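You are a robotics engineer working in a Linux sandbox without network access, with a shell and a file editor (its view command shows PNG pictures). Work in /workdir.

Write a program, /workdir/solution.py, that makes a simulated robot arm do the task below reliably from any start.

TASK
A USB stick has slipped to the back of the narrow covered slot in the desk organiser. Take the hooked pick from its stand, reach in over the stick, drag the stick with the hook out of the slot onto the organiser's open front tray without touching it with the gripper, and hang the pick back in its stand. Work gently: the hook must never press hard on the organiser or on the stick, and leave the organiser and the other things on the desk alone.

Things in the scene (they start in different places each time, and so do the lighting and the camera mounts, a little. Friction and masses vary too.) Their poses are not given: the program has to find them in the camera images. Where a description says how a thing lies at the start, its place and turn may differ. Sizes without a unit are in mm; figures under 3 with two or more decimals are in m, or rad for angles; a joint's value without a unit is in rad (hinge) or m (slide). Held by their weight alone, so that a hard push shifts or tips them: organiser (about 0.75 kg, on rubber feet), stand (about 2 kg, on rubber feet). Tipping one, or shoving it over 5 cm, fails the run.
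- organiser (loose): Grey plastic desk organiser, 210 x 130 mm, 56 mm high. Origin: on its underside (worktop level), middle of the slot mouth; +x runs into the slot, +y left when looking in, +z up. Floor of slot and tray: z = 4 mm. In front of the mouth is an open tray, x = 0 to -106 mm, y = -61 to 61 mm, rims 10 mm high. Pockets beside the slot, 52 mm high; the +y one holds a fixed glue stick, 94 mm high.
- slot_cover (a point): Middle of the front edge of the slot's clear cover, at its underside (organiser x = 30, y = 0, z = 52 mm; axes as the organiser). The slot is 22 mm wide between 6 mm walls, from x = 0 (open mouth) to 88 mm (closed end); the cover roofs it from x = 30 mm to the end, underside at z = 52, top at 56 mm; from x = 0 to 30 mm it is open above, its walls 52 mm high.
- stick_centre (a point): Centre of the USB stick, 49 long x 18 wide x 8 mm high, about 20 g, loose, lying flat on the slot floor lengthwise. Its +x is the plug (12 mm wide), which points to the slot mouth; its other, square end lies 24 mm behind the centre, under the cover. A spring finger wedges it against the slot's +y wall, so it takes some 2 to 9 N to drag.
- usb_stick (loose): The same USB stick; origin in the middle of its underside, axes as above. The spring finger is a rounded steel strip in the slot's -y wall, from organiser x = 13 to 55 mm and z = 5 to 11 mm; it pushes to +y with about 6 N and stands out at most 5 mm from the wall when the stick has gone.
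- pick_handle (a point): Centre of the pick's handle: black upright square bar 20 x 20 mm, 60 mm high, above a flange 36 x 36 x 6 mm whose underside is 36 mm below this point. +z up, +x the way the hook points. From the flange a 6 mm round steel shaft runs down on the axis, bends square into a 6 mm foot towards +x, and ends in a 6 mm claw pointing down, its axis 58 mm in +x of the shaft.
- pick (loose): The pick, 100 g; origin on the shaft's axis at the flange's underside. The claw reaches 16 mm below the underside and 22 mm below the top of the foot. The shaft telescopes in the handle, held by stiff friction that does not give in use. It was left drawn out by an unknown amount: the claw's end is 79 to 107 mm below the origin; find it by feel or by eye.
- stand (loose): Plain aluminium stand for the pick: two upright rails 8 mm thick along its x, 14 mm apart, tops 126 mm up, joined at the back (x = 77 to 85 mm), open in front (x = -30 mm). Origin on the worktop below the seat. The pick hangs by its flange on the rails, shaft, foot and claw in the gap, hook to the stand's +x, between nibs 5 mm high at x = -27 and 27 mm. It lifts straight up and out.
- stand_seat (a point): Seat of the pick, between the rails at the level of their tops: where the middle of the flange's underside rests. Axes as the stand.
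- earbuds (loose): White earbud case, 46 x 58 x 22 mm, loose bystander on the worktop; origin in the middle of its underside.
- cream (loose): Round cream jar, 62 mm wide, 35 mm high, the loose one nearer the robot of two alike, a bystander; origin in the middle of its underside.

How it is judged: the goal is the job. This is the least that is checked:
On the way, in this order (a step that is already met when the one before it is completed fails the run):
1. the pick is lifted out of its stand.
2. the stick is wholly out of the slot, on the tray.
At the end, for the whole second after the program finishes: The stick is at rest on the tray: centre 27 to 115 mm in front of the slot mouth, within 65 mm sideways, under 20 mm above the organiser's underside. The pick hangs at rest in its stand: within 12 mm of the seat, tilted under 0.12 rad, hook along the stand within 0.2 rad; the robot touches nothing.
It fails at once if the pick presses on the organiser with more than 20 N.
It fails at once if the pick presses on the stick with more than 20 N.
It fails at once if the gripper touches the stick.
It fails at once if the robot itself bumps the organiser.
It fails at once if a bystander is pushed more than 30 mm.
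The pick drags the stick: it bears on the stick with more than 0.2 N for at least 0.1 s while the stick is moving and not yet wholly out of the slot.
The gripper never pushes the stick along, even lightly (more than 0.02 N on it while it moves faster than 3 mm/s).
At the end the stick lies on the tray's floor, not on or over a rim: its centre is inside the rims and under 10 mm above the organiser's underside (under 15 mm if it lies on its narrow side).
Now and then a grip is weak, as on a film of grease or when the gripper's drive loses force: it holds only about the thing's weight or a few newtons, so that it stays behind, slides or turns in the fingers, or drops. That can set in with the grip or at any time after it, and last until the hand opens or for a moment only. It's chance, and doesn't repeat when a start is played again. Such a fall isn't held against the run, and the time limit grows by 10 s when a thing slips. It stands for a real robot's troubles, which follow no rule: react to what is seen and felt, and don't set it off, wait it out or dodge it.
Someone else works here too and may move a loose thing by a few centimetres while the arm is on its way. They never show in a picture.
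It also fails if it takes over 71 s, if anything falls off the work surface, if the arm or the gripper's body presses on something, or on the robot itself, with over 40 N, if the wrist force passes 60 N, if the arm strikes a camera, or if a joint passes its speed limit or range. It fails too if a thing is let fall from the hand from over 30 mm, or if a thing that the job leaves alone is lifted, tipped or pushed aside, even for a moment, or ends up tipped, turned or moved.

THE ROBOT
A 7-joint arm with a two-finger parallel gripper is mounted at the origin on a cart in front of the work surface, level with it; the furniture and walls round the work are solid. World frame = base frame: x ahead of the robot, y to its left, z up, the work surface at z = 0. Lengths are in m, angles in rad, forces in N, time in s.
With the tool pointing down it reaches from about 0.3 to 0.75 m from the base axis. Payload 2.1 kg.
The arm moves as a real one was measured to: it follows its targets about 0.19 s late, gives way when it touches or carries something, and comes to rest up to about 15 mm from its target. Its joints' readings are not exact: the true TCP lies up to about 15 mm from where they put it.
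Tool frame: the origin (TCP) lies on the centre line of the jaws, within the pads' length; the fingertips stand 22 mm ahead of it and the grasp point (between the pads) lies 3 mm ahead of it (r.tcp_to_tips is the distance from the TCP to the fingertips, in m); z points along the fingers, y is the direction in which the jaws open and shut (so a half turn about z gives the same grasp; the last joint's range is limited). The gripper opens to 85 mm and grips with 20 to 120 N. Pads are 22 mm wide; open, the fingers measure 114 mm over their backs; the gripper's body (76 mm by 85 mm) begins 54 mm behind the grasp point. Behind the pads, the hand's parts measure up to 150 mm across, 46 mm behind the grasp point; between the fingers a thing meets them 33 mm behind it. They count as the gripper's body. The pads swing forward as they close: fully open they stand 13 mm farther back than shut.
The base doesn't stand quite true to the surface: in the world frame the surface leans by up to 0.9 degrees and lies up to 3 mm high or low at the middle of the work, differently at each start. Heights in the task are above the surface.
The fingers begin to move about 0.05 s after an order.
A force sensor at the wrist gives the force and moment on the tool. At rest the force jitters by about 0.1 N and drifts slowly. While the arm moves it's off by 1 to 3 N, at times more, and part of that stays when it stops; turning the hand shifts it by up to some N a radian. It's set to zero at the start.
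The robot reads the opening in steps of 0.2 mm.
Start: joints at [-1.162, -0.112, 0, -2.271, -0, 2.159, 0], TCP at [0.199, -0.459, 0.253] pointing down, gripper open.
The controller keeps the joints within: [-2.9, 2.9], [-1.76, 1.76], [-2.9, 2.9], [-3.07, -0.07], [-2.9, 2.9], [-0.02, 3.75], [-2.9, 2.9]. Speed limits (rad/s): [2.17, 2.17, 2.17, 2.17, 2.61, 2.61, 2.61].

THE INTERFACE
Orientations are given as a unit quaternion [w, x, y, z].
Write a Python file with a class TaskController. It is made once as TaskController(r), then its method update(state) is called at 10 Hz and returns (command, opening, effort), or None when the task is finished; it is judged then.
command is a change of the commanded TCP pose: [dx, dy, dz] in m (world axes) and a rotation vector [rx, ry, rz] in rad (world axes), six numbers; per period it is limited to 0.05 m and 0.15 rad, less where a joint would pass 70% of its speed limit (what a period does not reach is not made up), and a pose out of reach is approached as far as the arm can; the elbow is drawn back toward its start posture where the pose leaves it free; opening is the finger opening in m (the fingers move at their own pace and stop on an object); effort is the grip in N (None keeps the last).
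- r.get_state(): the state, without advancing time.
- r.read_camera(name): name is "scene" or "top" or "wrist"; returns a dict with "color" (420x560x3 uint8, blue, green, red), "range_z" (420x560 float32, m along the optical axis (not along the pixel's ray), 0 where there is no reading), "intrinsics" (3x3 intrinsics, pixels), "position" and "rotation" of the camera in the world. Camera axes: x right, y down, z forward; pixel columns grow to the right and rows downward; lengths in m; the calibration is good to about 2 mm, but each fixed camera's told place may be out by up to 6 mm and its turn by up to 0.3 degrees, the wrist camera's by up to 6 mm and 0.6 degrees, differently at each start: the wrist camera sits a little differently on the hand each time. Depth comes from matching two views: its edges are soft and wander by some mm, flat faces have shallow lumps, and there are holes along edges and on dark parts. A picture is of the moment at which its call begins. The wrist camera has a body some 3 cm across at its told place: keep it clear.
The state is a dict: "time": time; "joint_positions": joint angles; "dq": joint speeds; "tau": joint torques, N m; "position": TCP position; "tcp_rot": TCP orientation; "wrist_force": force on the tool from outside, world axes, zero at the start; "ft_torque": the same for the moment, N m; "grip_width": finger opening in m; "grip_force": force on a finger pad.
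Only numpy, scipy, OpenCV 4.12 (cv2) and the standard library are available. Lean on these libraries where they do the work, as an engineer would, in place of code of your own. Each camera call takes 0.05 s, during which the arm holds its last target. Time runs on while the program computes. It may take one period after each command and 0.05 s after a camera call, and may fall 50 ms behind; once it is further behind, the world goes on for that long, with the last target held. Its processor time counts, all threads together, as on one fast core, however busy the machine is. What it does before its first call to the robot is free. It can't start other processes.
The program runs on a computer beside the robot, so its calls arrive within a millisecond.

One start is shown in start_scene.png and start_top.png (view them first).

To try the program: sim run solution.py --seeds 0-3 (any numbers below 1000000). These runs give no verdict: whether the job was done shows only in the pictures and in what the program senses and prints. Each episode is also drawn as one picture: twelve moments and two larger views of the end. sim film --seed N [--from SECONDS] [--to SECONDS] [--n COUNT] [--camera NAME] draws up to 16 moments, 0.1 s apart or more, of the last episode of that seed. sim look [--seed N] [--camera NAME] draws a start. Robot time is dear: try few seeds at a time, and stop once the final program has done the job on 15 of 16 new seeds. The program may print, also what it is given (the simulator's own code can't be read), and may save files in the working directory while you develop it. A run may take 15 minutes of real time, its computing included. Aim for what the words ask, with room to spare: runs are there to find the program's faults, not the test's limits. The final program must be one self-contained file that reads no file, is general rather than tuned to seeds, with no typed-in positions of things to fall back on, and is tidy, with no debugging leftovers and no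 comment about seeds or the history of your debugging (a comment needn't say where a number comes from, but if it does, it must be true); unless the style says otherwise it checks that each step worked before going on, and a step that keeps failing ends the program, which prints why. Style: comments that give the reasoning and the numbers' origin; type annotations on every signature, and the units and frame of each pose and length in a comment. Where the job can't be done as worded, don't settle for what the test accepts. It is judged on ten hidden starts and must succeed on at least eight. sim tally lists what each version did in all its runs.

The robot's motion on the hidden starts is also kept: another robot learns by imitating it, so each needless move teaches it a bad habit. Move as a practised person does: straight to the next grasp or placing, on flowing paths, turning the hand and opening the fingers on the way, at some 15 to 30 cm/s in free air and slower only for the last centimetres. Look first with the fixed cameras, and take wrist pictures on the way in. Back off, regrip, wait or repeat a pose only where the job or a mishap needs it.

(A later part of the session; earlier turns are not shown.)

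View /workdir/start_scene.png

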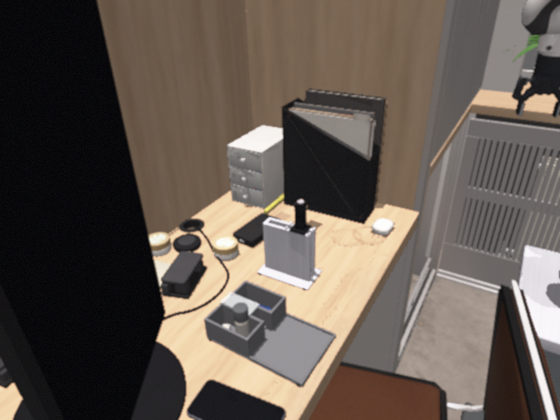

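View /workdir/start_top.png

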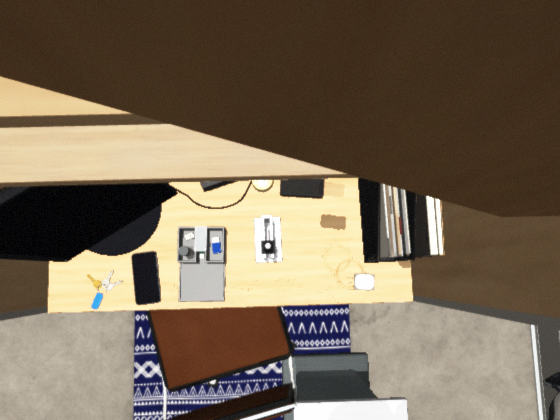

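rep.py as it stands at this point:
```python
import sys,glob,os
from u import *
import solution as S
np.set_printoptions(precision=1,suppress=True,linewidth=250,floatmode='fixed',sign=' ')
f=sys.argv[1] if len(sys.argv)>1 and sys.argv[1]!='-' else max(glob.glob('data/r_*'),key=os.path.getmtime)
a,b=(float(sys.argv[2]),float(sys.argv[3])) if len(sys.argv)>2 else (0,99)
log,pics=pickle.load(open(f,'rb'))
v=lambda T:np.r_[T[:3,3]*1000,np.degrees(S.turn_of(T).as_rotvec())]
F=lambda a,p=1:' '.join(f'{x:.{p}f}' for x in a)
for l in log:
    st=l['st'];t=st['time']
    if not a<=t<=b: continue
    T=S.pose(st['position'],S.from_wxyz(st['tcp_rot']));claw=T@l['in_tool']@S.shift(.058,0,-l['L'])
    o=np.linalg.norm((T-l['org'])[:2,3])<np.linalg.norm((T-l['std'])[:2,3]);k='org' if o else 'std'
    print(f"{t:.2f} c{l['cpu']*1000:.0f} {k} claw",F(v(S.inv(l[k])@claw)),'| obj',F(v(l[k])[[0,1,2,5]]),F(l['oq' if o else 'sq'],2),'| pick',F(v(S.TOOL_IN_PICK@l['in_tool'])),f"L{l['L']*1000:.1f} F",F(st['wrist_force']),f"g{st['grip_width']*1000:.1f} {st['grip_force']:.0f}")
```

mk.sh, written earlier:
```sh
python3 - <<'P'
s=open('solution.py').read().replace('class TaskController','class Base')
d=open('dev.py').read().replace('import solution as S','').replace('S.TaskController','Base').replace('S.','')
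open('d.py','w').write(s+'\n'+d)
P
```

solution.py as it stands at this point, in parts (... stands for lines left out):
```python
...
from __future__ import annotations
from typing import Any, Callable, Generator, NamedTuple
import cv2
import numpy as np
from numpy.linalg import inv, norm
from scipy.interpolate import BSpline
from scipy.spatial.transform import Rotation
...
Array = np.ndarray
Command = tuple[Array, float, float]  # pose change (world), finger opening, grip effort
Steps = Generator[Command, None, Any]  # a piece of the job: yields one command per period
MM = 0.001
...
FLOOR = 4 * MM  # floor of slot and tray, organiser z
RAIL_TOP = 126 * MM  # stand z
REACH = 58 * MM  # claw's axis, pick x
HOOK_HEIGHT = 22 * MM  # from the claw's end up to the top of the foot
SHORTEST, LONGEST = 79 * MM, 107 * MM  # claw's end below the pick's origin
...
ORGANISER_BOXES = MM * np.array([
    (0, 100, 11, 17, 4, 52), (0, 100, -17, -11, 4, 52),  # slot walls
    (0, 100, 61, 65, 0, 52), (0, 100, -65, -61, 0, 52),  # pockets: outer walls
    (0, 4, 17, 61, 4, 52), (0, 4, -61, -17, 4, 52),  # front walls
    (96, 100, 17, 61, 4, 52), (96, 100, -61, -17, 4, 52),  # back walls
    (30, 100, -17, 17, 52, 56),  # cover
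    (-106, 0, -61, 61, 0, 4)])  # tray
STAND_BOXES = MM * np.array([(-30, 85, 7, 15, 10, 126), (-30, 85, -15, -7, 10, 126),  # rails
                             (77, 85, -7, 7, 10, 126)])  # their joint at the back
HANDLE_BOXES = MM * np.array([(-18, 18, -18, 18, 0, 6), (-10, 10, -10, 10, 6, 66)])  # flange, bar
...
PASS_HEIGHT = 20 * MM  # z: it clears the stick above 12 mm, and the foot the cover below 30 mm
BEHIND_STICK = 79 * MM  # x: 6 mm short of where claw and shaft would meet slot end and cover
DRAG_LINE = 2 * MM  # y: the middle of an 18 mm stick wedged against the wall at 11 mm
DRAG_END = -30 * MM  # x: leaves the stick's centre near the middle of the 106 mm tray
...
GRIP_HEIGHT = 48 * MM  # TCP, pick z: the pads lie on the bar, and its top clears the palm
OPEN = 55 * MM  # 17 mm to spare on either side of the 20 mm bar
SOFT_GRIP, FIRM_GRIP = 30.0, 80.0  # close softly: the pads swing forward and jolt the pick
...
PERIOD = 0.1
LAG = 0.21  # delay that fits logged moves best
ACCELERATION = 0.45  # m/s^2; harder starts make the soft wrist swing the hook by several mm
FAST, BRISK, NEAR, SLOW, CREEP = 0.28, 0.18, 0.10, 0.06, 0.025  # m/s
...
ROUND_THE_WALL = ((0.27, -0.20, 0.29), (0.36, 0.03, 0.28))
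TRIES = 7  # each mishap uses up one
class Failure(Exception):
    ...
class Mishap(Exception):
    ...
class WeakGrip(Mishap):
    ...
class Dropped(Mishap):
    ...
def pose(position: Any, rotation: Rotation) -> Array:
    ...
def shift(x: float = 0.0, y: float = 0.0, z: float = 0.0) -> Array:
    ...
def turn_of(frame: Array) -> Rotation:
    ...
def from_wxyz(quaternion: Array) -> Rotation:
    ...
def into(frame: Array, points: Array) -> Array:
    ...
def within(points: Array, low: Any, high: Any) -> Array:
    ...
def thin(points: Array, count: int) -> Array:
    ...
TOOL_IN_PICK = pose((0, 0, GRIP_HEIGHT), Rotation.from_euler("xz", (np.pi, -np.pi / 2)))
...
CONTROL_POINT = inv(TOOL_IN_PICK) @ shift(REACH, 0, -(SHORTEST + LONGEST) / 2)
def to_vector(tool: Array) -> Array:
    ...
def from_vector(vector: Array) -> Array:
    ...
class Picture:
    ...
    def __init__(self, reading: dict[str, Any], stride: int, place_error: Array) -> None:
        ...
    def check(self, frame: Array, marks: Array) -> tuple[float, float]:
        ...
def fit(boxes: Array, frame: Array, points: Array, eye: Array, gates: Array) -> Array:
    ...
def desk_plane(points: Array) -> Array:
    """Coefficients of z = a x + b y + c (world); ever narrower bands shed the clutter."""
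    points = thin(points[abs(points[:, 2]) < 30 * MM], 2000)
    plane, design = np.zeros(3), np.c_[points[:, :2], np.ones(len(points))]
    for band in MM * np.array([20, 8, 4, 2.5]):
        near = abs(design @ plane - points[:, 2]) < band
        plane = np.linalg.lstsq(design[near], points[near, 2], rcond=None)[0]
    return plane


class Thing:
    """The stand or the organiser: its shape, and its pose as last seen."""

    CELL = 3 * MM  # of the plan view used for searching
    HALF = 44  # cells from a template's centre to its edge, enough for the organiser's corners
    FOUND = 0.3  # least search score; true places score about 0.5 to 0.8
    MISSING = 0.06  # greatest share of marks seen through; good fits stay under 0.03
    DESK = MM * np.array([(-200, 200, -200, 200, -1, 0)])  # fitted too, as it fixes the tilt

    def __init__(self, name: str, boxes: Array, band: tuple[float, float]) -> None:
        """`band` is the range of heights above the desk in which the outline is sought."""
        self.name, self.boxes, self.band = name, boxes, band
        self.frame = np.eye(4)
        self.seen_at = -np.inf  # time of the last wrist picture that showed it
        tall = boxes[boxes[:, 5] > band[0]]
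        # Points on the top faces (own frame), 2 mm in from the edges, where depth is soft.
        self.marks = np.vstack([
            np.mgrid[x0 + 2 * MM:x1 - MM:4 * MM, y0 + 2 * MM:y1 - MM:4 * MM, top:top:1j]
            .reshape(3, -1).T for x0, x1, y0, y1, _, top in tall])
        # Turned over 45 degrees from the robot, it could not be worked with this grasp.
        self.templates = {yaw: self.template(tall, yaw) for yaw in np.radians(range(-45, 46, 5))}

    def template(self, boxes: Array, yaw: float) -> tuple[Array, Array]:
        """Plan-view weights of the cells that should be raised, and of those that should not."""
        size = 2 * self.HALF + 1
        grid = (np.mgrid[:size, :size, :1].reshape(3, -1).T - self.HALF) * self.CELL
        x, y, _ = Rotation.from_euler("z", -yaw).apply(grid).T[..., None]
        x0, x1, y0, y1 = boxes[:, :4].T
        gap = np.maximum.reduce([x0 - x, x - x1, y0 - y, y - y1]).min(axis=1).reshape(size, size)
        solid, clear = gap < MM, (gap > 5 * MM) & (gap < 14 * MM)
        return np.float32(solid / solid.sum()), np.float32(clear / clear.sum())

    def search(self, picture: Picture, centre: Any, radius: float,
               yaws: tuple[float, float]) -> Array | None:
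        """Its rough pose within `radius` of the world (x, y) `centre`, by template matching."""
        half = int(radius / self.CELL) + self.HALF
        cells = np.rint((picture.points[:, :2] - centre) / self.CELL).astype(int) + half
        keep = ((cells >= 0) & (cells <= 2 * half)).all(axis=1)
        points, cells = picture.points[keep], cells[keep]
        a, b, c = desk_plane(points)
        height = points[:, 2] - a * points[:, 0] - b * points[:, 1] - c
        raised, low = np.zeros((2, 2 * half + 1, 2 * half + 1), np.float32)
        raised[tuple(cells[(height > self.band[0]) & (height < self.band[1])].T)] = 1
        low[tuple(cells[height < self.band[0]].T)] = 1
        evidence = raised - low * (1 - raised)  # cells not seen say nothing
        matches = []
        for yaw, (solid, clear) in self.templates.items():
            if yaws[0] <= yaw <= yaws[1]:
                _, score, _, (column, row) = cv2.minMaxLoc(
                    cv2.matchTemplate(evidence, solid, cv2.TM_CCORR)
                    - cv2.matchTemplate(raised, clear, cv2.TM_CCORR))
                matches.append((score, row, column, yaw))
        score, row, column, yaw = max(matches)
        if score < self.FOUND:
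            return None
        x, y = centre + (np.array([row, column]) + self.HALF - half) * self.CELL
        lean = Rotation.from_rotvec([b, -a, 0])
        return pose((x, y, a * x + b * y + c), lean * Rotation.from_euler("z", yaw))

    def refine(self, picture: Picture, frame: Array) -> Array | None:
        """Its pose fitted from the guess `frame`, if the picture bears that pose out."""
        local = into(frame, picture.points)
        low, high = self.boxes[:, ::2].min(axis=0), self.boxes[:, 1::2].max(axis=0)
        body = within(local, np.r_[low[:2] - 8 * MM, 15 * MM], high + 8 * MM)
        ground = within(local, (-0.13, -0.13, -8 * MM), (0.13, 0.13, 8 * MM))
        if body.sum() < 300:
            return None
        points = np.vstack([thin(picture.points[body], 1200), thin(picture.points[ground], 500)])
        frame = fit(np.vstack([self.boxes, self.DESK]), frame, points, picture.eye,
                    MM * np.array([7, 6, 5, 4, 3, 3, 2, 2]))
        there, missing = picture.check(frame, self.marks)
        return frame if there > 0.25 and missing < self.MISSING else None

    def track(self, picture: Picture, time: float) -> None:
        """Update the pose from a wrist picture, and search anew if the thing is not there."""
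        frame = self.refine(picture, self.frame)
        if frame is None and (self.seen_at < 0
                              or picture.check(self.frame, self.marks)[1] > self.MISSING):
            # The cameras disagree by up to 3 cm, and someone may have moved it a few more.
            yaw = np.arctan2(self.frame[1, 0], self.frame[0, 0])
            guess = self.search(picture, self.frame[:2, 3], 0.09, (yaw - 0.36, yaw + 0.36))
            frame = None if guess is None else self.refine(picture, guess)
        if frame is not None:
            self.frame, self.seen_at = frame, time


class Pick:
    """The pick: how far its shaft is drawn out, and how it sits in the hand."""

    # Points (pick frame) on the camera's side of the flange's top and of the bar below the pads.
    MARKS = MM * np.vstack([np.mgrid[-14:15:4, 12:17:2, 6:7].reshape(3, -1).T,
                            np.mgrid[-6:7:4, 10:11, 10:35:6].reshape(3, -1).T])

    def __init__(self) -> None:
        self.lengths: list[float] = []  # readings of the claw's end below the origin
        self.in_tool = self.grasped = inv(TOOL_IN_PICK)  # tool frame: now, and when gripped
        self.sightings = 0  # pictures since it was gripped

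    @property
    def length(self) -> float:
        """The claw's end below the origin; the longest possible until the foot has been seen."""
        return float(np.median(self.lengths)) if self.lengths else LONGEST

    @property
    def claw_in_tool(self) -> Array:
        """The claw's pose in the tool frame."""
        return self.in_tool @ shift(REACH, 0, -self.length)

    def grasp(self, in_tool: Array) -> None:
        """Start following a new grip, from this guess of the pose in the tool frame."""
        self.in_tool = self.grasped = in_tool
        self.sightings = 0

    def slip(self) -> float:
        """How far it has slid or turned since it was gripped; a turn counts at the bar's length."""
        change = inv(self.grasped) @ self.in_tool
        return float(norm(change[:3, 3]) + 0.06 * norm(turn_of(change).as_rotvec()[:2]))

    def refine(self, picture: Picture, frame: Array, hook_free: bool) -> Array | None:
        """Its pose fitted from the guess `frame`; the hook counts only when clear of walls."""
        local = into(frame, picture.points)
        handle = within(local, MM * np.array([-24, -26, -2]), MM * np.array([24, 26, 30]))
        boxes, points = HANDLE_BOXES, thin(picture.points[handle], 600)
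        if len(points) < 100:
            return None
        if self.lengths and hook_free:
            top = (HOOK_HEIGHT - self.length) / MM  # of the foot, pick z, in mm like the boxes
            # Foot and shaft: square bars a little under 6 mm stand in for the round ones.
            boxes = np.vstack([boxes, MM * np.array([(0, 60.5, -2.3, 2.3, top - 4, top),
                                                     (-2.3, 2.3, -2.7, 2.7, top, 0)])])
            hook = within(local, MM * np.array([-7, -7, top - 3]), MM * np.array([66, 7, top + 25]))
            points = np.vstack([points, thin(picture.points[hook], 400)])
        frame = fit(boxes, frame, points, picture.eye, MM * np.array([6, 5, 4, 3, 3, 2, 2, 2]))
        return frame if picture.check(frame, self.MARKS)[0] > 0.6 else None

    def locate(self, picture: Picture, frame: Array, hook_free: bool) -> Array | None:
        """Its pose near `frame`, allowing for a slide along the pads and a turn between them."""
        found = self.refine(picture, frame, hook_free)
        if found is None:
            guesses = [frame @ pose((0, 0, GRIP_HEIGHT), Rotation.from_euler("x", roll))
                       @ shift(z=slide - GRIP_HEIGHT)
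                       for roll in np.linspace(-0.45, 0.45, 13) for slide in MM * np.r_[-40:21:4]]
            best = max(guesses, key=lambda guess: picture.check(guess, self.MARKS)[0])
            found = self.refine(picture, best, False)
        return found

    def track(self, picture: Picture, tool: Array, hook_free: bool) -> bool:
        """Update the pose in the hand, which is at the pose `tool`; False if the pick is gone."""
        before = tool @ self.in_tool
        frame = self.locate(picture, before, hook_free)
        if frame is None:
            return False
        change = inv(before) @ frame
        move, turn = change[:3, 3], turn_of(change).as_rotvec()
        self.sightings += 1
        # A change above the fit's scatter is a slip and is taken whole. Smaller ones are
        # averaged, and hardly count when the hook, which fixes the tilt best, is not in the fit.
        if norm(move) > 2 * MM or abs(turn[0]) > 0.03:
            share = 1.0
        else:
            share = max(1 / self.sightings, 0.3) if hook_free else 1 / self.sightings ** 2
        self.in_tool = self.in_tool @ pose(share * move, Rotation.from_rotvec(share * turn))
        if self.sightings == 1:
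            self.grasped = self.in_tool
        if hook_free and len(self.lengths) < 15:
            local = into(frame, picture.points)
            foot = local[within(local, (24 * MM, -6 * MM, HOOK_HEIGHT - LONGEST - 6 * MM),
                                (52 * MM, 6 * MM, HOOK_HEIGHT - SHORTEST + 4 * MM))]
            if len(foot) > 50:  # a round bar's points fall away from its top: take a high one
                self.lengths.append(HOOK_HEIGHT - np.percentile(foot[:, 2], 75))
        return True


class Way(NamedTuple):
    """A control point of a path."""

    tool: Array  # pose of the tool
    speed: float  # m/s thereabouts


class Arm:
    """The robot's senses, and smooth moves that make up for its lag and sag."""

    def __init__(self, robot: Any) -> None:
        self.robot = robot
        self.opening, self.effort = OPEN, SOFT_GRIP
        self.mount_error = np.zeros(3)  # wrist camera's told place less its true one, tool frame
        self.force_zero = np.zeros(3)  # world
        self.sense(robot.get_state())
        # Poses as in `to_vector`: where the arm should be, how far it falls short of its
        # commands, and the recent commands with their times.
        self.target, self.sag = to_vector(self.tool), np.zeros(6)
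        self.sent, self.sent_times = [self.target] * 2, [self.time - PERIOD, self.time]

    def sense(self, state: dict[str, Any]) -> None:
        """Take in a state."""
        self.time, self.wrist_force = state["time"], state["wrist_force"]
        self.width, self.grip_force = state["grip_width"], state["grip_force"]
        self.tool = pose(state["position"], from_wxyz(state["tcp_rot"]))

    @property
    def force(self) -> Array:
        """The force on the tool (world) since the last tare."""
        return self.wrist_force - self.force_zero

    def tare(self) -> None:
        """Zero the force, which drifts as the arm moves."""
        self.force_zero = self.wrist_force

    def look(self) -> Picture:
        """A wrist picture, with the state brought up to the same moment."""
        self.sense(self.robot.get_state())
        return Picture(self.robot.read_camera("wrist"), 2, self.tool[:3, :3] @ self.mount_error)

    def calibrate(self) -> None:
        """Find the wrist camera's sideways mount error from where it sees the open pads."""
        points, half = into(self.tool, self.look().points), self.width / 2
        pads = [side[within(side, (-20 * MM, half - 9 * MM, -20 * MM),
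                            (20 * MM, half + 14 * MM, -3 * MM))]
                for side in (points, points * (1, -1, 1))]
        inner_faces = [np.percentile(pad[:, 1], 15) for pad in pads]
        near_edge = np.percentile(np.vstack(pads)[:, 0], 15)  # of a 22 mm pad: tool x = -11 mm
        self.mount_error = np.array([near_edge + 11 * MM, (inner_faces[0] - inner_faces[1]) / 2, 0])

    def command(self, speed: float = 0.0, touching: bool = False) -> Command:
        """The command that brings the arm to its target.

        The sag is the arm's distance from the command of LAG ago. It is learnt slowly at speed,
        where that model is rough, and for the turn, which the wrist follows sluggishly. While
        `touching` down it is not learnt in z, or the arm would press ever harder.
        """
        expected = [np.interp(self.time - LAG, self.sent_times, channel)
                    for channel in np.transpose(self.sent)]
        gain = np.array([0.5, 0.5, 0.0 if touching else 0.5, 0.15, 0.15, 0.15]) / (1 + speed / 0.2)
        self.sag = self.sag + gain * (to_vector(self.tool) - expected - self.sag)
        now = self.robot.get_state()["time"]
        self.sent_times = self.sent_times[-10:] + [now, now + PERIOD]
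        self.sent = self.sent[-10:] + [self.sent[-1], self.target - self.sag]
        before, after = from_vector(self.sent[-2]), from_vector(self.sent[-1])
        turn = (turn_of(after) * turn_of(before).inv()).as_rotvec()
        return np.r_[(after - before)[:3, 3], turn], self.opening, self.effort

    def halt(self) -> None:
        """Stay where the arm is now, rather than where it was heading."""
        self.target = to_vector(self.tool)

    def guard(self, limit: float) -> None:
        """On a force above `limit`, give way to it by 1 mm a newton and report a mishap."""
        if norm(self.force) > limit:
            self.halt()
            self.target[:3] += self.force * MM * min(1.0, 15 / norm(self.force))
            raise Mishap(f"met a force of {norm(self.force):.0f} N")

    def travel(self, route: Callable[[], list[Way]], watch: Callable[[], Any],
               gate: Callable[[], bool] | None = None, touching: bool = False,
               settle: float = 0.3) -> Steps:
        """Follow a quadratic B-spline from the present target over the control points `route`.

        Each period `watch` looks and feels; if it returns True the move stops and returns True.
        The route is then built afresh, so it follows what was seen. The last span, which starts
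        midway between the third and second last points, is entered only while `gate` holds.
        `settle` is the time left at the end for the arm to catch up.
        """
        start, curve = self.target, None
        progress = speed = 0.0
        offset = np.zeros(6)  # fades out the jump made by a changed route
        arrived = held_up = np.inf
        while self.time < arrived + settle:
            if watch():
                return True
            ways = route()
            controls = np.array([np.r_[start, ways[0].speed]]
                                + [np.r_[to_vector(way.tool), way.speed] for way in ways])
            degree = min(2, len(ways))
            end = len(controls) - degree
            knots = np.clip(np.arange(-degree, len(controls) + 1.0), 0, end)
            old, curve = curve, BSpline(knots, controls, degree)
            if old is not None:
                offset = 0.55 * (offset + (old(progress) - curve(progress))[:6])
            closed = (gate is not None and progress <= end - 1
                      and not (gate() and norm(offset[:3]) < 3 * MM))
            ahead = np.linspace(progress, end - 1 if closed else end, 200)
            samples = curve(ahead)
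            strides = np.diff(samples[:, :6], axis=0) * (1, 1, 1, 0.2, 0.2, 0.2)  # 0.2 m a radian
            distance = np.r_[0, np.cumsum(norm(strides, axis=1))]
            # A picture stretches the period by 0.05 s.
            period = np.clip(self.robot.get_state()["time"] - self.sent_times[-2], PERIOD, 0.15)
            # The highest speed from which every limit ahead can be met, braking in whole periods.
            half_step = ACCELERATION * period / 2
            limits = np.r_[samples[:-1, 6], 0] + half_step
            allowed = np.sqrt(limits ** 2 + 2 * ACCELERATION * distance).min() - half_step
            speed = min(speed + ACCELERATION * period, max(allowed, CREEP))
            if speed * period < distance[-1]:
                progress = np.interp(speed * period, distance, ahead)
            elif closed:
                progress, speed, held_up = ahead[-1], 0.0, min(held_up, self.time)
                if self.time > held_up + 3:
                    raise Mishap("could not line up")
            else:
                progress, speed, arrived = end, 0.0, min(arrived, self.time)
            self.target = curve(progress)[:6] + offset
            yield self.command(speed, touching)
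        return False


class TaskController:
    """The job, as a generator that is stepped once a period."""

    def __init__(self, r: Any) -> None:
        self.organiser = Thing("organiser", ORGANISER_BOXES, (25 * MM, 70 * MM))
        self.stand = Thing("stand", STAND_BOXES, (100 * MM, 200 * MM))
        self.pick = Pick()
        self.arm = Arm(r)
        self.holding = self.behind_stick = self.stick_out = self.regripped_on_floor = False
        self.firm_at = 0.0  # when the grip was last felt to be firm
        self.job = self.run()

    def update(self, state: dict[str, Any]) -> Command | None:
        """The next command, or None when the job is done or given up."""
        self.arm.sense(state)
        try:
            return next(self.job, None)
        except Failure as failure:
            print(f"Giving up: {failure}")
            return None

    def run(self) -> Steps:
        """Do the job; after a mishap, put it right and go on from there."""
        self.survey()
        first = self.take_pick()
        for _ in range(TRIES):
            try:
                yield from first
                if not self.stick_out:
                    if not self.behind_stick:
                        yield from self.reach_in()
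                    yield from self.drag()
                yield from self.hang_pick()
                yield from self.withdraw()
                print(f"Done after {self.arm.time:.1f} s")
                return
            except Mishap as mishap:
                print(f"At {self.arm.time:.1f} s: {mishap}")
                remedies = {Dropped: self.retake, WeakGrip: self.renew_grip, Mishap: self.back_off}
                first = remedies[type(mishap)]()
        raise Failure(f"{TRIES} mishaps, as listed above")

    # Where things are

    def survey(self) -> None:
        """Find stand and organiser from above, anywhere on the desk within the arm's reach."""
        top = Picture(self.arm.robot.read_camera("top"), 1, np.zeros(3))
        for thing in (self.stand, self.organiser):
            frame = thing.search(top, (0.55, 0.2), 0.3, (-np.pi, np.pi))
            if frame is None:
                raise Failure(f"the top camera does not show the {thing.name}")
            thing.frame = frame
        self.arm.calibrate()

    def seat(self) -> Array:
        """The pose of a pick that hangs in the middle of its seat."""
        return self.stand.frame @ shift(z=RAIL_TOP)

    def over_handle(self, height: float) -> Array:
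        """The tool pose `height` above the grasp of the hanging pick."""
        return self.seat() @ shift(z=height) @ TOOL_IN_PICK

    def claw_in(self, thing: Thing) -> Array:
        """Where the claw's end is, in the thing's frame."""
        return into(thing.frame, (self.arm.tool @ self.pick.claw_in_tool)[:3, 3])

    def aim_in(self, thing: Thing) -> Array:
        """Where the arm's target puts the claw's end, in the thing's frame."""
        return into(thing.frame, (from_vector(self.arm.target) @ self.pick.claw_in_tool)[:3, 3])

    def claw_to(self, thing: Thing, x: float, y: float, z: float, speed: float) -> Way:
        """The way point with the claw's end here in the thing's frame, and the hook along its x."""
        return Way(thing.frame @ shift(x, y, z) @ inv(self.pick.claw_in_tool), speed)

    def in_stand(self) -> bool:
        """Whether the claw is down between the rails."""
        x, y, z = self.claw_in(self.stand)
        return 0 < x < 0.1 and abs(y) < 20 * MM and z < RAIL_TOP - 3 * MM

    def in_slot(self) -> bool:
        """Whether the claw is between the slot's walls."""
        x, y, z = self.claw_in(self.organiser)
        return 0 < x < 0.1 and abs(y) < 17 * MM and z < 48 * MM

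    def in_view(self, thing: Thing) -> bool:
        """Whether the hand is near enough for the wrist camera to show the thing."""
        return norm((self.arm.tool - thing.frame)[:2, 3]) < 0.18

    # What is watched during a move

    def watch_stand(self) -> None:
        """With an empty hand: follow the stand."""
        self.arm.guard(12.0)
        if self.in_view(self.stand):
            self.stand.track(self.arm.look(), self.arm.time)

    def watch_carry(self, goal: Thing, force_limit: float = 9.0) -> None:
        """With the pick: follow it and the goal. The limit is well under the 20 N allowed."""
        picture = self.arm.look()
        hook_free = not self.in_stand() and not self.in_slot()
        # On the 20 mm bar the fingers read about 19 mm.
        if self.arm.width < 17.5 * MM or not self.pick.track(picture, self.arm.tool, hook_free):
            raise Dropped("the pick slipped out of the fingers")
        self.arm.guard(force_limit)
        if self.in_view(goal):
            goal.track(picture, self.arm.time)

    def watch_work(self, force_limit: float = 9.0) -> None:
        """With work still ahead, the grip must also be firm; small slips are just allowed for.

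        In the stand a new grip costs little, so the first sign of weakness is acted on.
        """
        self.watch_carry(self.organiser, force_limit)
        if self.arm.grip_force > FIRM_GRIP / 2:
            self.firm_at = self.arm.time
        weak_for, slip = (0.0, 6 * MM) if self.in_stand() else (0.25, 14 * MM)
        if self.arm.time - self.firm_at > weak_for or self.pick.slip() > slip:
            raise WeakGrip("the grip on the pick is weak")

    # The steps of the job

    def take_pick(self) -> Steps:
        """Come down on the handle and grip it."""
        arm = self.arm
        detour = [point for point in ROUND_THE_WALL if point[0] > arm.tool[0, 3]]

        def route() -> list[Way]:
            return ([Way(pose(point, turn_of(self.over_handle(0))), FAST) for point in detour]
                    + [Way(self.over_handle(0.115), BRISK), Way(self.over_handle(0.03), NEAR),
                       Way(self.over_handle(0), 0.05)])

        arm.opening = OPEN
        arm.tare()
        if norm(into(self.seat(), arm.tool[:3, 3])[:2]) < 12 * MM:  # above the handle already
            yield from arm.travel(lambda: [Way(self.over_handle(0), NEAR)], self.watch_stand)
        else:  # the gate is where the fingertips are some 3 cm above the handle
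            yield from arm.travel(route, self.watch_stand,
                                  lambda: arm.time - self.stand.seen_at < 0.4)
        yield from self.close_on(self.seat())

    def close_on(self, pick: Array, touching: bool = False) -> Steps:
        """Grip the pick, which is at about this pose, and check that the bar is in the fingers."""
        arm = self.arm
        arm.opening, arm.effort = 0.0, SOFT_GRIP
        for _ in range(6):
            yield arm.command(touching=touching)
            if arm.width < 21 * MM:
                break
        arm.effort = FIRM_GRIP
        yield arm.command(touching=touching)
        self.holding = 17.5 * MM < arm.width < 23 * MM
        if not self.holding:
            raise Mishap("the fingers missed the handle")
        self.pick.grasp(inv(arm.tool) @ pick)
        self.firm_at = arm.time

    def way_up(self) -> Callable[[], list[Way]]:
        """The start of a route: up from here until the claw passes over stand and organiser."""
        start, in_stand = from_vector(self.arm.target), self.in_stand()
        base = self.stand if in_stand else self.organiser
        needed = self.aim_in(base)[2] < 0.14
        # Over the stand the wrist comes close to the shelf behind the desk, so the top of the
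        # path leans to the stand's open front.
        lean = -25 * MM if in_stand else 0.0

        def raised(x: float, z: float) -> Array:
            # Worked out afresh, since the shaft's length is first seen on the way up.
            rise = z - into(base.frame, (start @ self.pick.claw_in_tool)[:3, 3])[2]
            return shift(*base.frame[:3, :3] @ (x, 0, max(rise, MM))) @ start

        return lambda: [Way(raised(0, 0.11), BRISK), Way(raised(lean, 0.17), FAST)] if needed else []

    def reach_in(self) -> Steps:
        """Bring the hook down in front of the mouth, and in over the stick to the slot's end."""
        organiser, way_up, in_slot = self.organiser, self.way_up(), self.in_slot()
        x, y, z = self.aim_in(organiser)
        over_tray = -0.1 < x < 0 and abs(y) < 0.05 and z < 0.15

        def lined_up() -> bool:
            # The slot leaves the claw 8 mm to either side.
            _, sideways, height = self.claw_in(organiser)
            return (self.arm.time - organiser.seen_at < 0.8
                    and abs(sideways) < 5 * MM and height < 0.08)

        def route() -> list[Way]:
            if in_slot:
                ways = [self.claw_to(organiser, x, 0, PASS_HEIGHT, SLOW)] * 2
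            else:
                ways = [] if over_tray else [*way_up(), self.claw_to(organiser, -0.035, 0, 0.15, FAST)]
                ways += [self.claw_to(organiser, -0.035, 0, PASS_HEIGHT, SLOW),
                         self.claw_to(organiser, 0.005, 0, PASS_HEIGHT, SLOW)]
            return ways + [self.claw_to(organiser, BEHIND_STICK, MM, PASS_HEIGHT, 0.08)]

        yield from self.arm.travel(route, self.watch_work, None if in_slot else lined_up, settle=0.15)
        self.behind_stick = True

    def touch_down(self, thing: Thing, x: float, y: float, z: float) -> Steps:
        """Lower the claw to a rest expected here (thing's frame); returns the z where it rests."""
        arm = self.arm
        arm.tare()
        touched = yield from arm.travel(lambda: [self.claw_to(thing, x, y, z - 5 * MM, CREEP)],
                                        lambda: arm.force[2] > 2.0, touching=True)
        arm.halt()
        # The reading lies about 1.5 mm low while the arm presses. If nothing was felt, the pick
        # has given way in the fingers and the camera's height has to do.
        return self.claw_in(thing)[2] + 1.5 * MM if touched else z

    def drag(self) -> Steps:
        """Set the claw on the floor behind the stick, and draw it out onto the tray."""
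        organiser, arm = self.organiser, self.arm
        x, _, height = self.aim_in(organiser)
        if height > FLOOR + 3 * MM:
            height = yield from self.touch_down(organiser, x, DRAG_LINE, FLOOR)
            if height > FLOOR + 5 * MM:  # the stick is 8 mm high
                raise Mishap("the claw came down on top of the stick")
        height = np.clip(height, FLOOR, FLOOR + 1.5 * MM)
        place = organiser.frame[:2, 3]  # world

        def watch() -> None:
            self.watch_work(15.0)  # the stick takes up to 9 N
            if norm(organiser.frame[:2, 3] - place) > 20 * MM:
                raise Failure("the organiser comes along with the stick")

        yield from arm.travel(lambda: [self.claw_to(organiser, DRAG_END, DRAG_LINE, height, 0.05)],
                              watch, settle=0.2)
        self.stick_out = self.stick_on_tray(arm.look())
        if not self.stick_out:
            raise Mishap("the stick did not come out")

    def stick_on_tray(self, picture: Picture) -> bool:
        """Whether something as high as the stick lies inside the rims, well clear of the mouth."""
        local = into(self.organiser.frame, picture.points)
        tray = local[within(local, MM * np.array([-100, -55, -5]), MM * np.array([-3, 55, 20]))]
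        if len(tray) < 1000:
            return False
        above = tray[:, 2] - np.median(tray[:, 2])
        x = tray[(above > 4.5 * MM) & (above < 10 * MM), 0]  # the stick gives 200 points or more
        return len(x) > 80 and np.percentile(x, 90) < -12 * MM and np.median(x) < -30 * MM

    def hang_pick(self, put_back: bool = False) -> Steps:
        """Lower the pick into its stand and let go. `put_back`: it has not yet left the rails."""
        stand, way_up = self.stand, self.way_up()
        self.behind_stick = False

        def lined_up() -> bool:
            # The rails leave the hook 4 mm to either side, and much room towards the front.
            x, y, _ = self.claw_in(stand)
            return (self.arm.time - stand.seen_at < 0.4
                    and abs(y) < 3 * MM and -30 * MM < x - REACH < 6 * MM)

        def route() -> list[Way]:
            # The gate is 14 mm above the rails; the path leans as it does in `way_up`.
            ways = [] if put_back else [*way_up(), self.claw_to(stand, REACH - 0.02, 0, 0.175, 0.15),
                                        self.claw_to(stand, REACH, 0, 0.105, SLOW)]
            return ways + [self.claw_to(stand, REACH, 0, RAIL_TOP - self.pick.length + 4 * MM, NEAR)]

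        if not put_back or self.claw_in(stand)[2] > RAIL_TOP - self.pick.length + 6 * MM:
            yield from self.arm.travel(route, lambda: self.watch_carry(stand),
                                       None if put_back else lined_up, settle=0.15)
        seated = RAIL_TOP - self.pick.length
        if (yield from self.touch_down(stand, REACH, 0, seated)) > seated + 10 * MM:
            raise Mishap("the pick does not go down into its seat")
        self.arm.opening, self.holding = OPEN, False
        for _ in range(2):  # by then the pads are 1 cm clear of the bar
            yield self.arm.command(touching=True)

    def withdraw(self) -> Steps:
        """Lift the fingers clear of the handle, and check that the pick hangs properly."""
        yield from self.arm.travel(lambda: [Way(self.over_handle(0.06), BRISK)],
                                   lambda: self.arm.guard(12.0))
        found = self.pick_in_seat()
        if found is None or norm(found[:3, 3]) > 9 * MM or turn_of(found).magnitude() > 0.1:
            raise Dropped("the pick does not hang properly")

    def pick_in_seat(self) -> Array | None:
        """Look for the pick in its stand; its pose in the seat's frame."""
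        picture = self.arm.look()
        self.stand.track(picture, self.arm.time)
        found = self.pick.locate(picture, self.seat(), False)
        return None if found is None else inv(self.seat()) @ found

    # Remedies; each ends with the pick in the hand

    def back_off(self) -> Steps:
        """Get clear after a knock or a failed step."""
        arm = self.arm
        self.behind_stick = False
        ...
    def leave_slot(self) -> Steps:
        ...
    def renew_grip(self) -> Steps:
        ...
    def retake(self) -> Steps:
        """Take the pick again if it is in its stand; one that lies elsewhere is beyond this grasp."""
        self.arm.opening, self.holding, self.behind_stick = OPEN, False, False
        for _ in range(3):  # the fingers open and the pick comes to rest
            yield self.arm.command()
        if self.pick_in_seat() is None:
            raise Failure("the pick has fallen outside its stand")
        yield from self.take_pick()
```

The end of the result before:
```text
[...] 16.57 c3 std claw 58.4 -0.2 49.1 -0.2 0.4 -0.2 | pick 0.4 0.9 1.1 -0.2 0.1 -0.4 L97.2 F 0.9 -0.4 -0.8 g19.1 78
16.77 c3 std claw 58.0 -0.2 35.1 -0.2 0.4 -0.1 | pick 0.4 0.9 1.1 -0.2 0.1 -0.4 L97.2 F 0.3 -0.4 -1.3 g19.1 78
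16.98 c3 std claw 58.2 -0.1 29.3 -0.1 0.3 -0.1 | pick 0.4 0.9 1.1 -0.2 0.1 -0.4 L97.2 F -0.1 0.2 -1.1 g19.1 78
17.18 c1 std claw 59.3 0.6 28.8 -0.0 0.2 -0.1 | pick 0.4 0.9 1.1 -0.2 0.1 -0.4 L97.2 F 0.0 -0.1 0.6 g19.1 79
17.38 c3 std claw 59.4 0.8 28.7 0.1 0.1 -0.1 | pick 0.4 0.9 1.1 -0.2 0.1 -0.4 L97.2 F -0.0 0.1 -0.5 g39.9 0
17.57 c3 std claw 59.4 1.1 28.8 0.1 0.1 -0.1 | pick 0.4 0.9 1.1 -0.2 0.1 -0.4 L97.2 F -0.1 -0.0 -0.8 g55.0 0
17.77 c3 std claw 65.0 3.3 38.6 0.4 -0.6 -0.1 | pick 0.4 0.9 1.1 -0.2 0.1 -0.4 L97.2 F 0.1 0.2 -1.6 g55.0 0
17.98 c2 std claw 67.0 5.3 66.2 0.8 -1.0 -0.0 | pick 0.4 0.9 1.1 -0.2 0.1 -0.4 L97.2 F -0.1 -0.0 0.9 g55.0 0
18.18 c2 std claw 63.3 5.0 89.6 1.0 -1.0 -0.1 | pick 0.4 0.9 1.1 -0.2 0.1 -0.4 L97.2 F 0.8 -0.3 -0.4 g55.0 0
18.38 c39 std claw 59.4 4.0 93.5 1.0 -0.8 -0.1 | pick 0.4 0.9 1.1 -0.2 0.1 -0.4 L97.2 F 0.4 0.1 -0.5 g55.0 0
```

```bash
cd /workdir; python3 - <<'E'
s=open('solution.py').read()
s=s.replace('''                yield from self.hang_pick()
                yield from self.withdraw()''','''                if self.holding:
                    yield from self.hang_pick()
                yield from self.withdraw()''')
s=s.replace('''        found = self.pick_in_seat()
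        if found is None or norm(found[:3, 3]) > 9 * MM or turn_of(found).magnitude() > 0.1:
''','''        if not self.pick_hangs()[1]:
''')
s=s.replace('''    def pick_in_seat(self) -> Array | None:
        """Look for the pick in its stand; its pose in the seat's frame."""''','''    def pick_hangs(self) -> tuple[bool, bool]:
        """Look whether the pick is in its stand, and whether it sits there well within limits."""''')
s=s.replace('''        return None if found is None else inv(self.seat()) @ found
''','''        if found is None:
            return False, False
        error = inv(self.seat()) @ found  # the task allows 12 mm, 0.12 rad of tilt and 0.2 of turn
        turn = turn_of(error).as_rotvec()
        return True, norm(error[:3, 3]) < 9 * MM and norm(turn[:2]) < 0.08 and abs(turn[2]) < 0.15
''')
s=s.replace('''        if self.pick_in_seat() is None:
            raise Failure("the pick has fallen outside its stand")
        yield from self.take_pick()''','''        in_stand, seated = self.pick_hangs()
        if not in_stand:
            raise Failure("the pick has fallen outside its stand")
        if not (seated and self.stick_out):
            yield from self.take_pick()''').replace("    # Remedies; each ends with the pick in the hand","    # Remedies for mishaps")
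open('solution.py','w').write(s)
E
cat > faults.py <<'E'
def inject(s,c):
    d,op,ef=c; o=s.claw_in(s.organiser); t=s.claw_in(s.stand); H=s.holding
    def weak(cond,w):
        nonlocal op
        if not s.fired and H and cond: s.fired=True; s.fault=True; print('inject',s.arm.time)
        if s.fault:
            if op>.022: s.fault=False
            else: op=w
    if F=='A': weak(s.in_stand() and t[2]>.05,.0205)
    if F=='B': weak(not s.in_stand() and abs(o[1])<.1,.0199)
    if F=='C': weak(s.in_slot() and o[0]>.04,.0203)
    if F=='D': weak(s.behind_stick and o[0]<.05,.0199)
    if F=='E': weak(s.stick_out and s.in_stand(),.0205)
    if F=='F':
        k=s.__dict__.setdefault('k',0)
        if k==0 and 0<s.stand.seen_at and abs(t[1])<.03 and abs(t[0]-.058)<.04: s.stand.frame=shift(.03,.02)@s.stand.frame; s.k=1
        if k==1 and 0<s.organiser.seen_at and o[2]<.1 and abs(o[1])<.03: s.organiser.frame=shift(-.02,.025)@s.organiser.frame; s.k=2
        if k==2 and s.behind_stick: s.stand.frame=s.stand.frame@pose((-.035,.02,0),Rotation.from_euler('z',.15)); s.k=3
    if F=='G':
        if not s.fired and s.behind_stick and o[2]<.005:
            s.fired=True; s.k=0; f=s.claw_to
            s.claw_to=lambda th,x,y,z,v: f(th,x,y,.019 if (x==DRAG_END and s.k==0) else z,v)
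        if s.fired and not s.behind_stick: s.k=1
    if F=='H':
        if not s.fired:
            s.fired=True; s.k=0; f=s.claw_to
            s.claw_to=lambda th,x,y,z,v: f(th,x,y+(.03 if (x==BEHIND_STICK and y==MM and s.k==0) else 0),z+(.02 if (x==BEHIND_STICK and y==MM and s.k==0) else 0),v)
        if norm(s.arm.force)>9 and H and s.in_slot(): s.k=1
    return d,op,ef
E
cat > fr.sh <<'E'
sh mk.sh; f=$1; (cat d.py; echo "F='$f'"; cat faults.py) > f.py; echo == $f; sim run f.py --seeds $2-$2 | grep -v -E "printed|1 run"
E
sh fr.sh A 4; sh fr.sh B 5; sh fr.sh C 6; sh fr.sh D 7
```

```text
== A
seed 4: ran (7.85 s, 0.1 s of it while the program computed)
  peaks (forces smoothed over 0.04 s; joint_speed as a share of its limit): {'wrist_N': 4.66, 'joint_speed': 0.36}
    inject 5.85
    At 6.0 s: the grip on the pick is weak
    At 6.2 s: the pick slipped out of the fingers
    Giving up: the pick has fallen outside its stand
    data/r_544_182.pkl
seed 4 drawn, picture: /workdir/pics/film_41_4.png
== B
seed 5: ran (28.57 s, 0.42 s of it while the program computed)
  peaks (forces smoothed over 0.04 s; joint_speed as a share of its limit): {'wrist_N': 4.19, 'joint_speed': 0.44}
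    inject 6.7417
    At 7.0 s: the grip on the pick is weak
    Done after 27.0 s
    data/r_550_377.pkl
seed 5 drawn, picture: /workdir/pics/film_42_5.png
== C
seed 6: ran (12.54 s, 0.19 s of it while the program computed)
  peaks (forces smoothed over 0.04 s; joint_speed as a share of its limit): {'wrist_N': 4.15, 'joint_speed': 0.36}
    inject 9.1417
    At 9.7 s: the claw came down on top of the stick
    At 10.8 s: the pick slipped out of the fingers
    Giving up: the pick has fallen outside its stand
    data/r_556_116.pkl
seed 6 drawn, picture: /workdir/pics/film_43_6.png
== D
seed 7: ran (20.67 s, 0.38 s of it while the program computed)
  peaks (forces smoothed over 0.04 s; joint_speed as a share of its limit): {'wrist_N': 4.01, 'joint_speed': 0.44}
    inject 10.7083
    At 11.0 s: the grip on the pick is weak
    Done after 19.1 s
    data/r_619_299.pkl
seed 7 drawn, picture: /workdir/pics/film_44_7.png
```

```bash
cd /workdir; python3 rep.py data/r_544_182.pkl 5.6 8 | cut -d'|' -f1,3; echo; python3 rep.py data/r_556_116.pkl 9 12 | cut -d'|' -f1,3;echo; python3 rep.py data/r_619_299.pkl 10.5 13 | cut -d'|' -f1,3; sim film --seed 4 --from 5.8 --to 7 --n 8 --camera wrist
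```

View /workdir/pics/film_43_6.png

```text
5.70 c104 std claw 64.6 3.6 32.0 0.1 -0.5 -0.5 | pick 0.3 0.4 0.1 0.2 -0.1 0.3 L107.0 F 0.6 -0.3 -1.0 g19.1 78
5.85 c124 std claw 64.3 3.3 55.1 0.4 -0.8 -0.6 | pick 0.3 0.4 0.1 0.1 -0.1 0.3 L107.0 F -1.0 0.3 -2.0 g19.1 78
6.00 c128 std claw 58.7 3.8 83.8 0.4 -0.1 0.2 | pick -0.5 0.2 -2.1 0.1 0.9 1.1 L107.0 F -0.2 -0.1 -0.2 g20.4 0
6.15 c64 std claw 53.3 3.8 117.7 0.5 -0.3 0.3 | pick -0.5 0.2 -2.1 0.1 0.9 1.1 L107.0 F 0.1 1.3 0.2 g20.6 0
6.30 c3 std claw 49.2 3.4 136.2 0.5 -0.6 0.4 | pick -0.5 0.2 -2.1 0.1 0.9 1.1 L107.0 F -1.1 0.9 1.6 g26.5 0
6.40 c2 std claw 48.1 3.0 136.9 0.5 -0.5 0.5 | pick -0.5 0.2 -2.1 0.1 0.9 1.1 L107.0 F -0.1 0.9 0.4 g41.2 0
6.50 c67 std claw 46.2 1.7 133.1 0.4 -0.3 0.7 | pick -0.5 0.2 -2.1 0.1 0.9 1.1 L107.0 F -0.3 1.5 -0.2 g54.5 0

9.14 c45 org claw 48.9 3.9 20.6 0.9 -1.1 -0.3 | pick -0.2 0.4 1.0 0.5 0.4 0.2 L102.7 F 0.5 -0.1 -0.7 g19.1 78
9.29 c45 org claw 58.7 2.6 16.6 0.7 -1.0 -1.0 | pick -0.2 0.3 -3.0 0.3 0.5 -0.5 L102.7 F 0.9 -0.7 -0.2 g20.4 0
9.44 c3 org claw 68.6 2.1 17.6 0.6 -0.9 -1.0 | pick -0.2 0.3 -3.0 0.3 0.5 -0.5 L102.7 F 0.9 -0.3 -0.4 g20.4 0
9.54 c3 org claw 74.1 2.0 18.1 0.6 -0.8 -0.8 | pick -0.2 0.3 -3.0 0.3 0.5 -0.5 L102.7 F 0.4 -0.5 -0.2 g20.4 0
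9.64 c3 org claw 78.2 1.9 17.7 0.6 -0.8 -0.7 | pick -0.2 0.3 -3.0 0.3 0.5 -0.5 L102.7 F 0.6 -0.5 0.2 g20.4 1
9.74 c2 org claw 80.1 1.8 16.7 0.5 -0.7 -0.6 | pick -0.2 0.3 -3.0 0.3 0.5 -0.5 L102.7 F -0.3 -0.8 2.2 g20.4 3
9.84 c1 org claw 80.5 1.9 16.8 0.5 -0.6 -0.5 | pick -0.2 0.3 -3.0 0.3 0.5 -0.5 L102.7 F -0.6 -0.5 2.4 g20.4 3
9.94 c1 org claw 80.8 1.7 17.0 0.5 -0.6 -0.5 | pick -0.2 0.3 -3.0 0.3 0.5 -0.5 L102.7 F -0.7 -0.3 1.8 g20.4 2
10.04 c70 org claw 85.9 4.0 3.4 1.0 -2.4 0.3 | pick 1.1 0.5 -18.8 0.8 -1.3 0.4 L102.7 F -0.7 -0.1 2.1 g20.4 2
10.19 c55 org claw 85.9 3.9 3.5 1.0 -2.5 0.5 | pick 1.1 0.5 -18.8 0.8 -1.3 0.4 L102.7 F -0.4 -0.2 1.3 g20.4 2
10.34 c63 org claw 83.1 2.6 5.9 0.8 -1.8 0.4 | pick 1.1 0.5 -18.8 0.8 -1.3 0.4 L102.7 F 0.6 -0.5 -1.7 g20.4 1
10.49 c86 org claw 85.3 2.7 4.2 1.0 -3.0 0.6 | pick 2.5 1.0 -29.7 1.3 -3.5 0.7 L102.7 F 0.2 0.3 -0.2 g20.4 0
10.64 c86 org claw 85.8 2.2 3.8 2.0 -6.3 -1.7 | pick -2.1 0.9 -39.0 2.5 -7.2 -1.6 L102.7 F 0.7 -1.3 0.4 g20.4 0
10.79 c62 org claw 78.2 2.2 3.7 1.7 -5.3 -1.5 | pick -2.1 0.9 -39.0 2.5 -7.2 -1.6 L102.7 F 0.9 -1.1 -0.7 g20.4 0
10.94 c2 org claw 65.4 1.6 6.7 1.1 -3.5 -1.2 | pick -2.1 0.9 -39.0 2.5 -7.2 -1.6 L102.7 F -0.3 -0.6 0.3 g26.3 0
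11.04 c4 org claw 63.2 2.4 10.4 1.0 -3.1 -1.1 | pick -2.1 0.9 -39.0 2.5 -7.2 -1.6 L102.7 F 0.3 -0.3 0.7 g41.0 0
11.14 c59 org claw 62.4 2.8 12.8 1.0 -3.0 -1.0 | pick -2.1 0.9 -39.0 2.5 -7.2 -1.6 L102.7 F 1.1 -0.5 0.1 g54.5 0

10.56 c148 org claw 57.5 6.9 3.1 -0.5 -0.5 1.1 | pick -0.2 1.4 -0.2 -0.4 -0.1 -0.3 L96.6 F 3.6 -0.4 1.5 g19.1 78
10.71 c121 org claw 49.7 6.4 3.1 -0.4 -0.6 1.0 | pick -0.2 1.4 -0.2 -0.4 -0.1 -0.3 L96.6 F 2.6 0.2 0.9 g19.1 78
10.86 c126 org claw 38.9 5.3 3.0 -0.2 -0.6 1.1 | pick -0.2 1.4 -0.2 -0.4 -0.1 -0.3 L96.6 F 3.1 -0.1 1.0 g19.9 13
11.01 c104 org claw 27.7 4.0 2.8 -0.1 -0.5 1.0 | pick -0.2 1.4 -0.2 -0.4 -0.1 -0.3 L96.6 F 4.3 0.4 0.3 g19.9 13
11.16 c61 org claw 14.1 1.5 3.0 -0.4 -0.1 1.1 | pick -0.2 1.4 -0.2 -0.4 -0.1 -0.3 L96.6 F 0.8 -0.3 0.7 g19.9 10
11.31 c64 org claw 3.5 -1.4 3.1 -0.6 0.4 0.7 | pick -0.2 1.4 -0.2 -0.4 -0.1 -0.3 L96.6 F 0.3 -0.8 1.3 g19.9 9
11.46 c2 org claw 0.2 -3.5 2.7 -0.6 0.6 0.5 | pick -0.2 1.4 -0.2 -0.4 -0.1 -0.3 L96.6 F 0.1 -0.6 0.0 g25.8 0
11.56 c2 org claw -1.5 -5.0 0.8 -0.7 0.9 0.4 | pick -0.2 1.4 -0.2 -0.4 -0.1 -0.3 L96.6 F -0.9 -0.9 0.1 g24.1 0
11.66 c1 org claw 1.9 -5.1 2.8 -0.6 0.5 0.2 | pick -0.2 1.4 -0.2 -0.4 -0.1 -0.3 L96.6 F 0.7 -0.4 2.4 g20.8 29
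11.76 c47 org claw 11.0 -5.0 3.9 -0.6 -2.3 -0.1 | pick 2.0 2.1 -3.4 -0.6 -2.6 -0.5 L96.6 F -0.0 -1.0 0.3 g19.1 77
11.91 c50 org claw 10.6 -4.5 3.7 -0.6 -2.2 -0.0 | pick 2.1 2.1 -3.4 -0.5 -2.5 -0.4 L96.6 F 0.4 -0.6 0.8 g19.1 78
12.06 c53 org claw 9.3 -2.6 3.7 -0.4 -2.2 -0.1 | pick 2.2 2.1 -3.4 -0.5 -2.5 -0.3 L96.6 F 0.7 -1.2 1.0 g19.1 78
12.21 c51 org claw 7.1 0.6 3.5 -0.3 -2.0 -0.1 | pick 2.2 2.0 -3.4 -0.5 -2.5 -0.3 L96.6 F 1.1 -1.2 2.2 g19.1 79
12.36 c70 org claw 4.7 3.4 3.4 -0.1 -1.9 -0.1 | pick 2.2 2.0 -3.4 -0.5 -2.5 -0.3 L96.6 F 1.4 -1.5 2.5 g19.1 80
12.51 c62 org claw -0.4 5.6 3.4 0.2 -1.7 -0.0 | pick 2.2 2.1 -3.5 -0.3 -2.6 -0.2 L96.6 F 1.3 -1.1 2.1 g19.1 80
12.66 c56 org claw -8.6 6.5 3.3 0.4 -1.2 0.1 | pick 2.2 2.2 -3.5 -0.2 -2.5 -0.2 L96.6 F 1.8 0.0 1.6 g19.1 80
12.81 c52 org claw -17.9 6.5 3.3 0.6 -0.9 0.3 | pick 2.2 2.2 -3.6 -0.0 -2.5 -0.1 L96.6 F 1.4 -0.6 2.2 g19.1 80
12.96 c76 org claw -25.4 5.6 3.4 0.5 -0.6 0.4 | pick 2.2 2.3 -3.6 0.0 -2.5 -0.1 L96.6 F 0.7 -0.1 2.2 g19.1 80
picture: /workdir/pics/part_1_4.png
```

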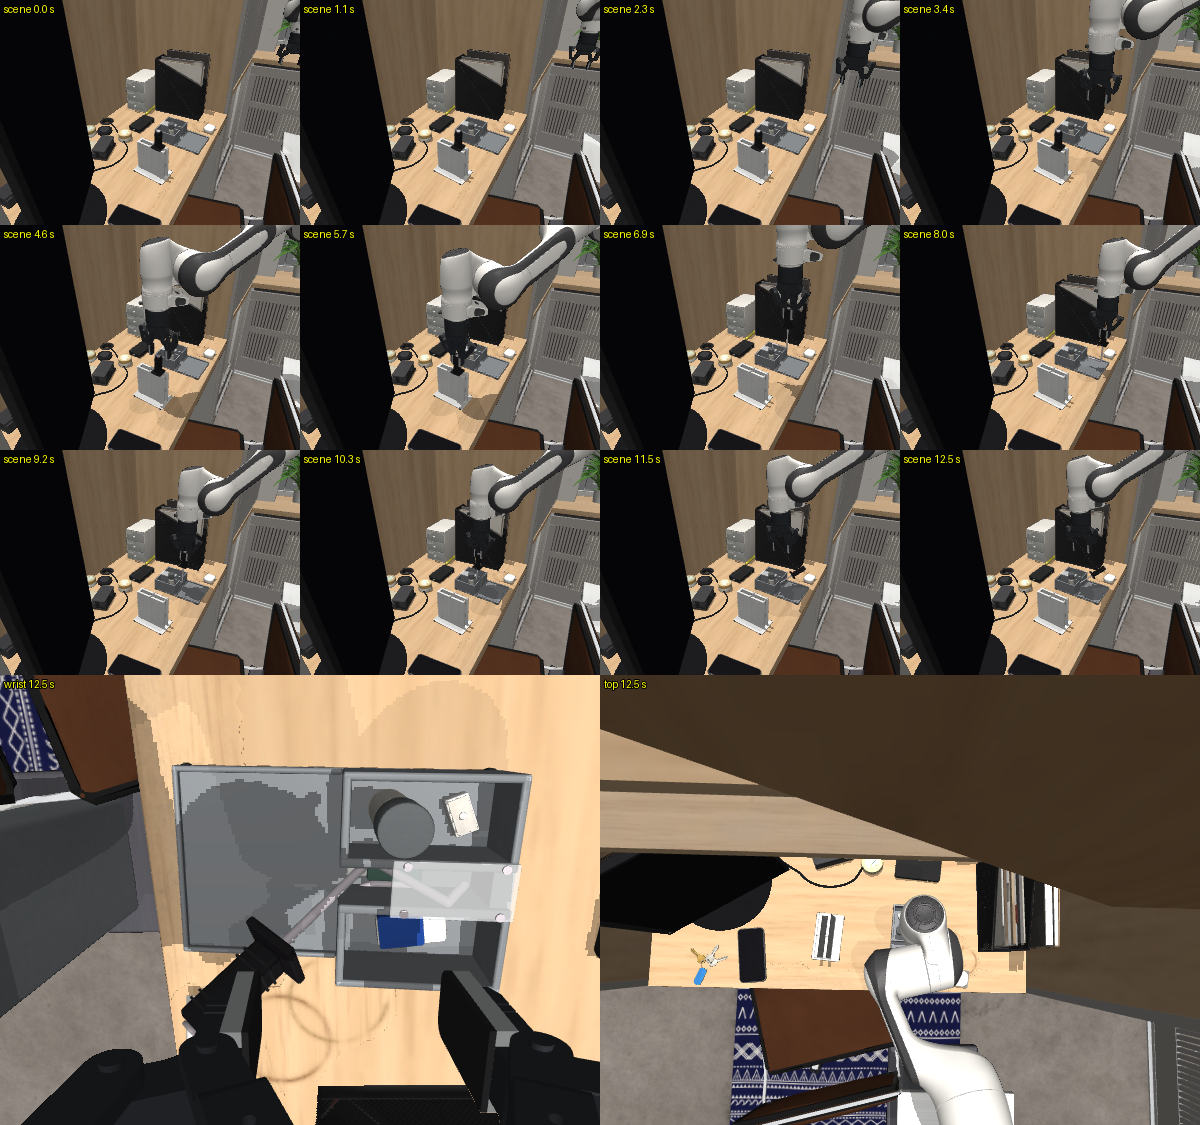

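View /workdir/pics/part_1_4.png

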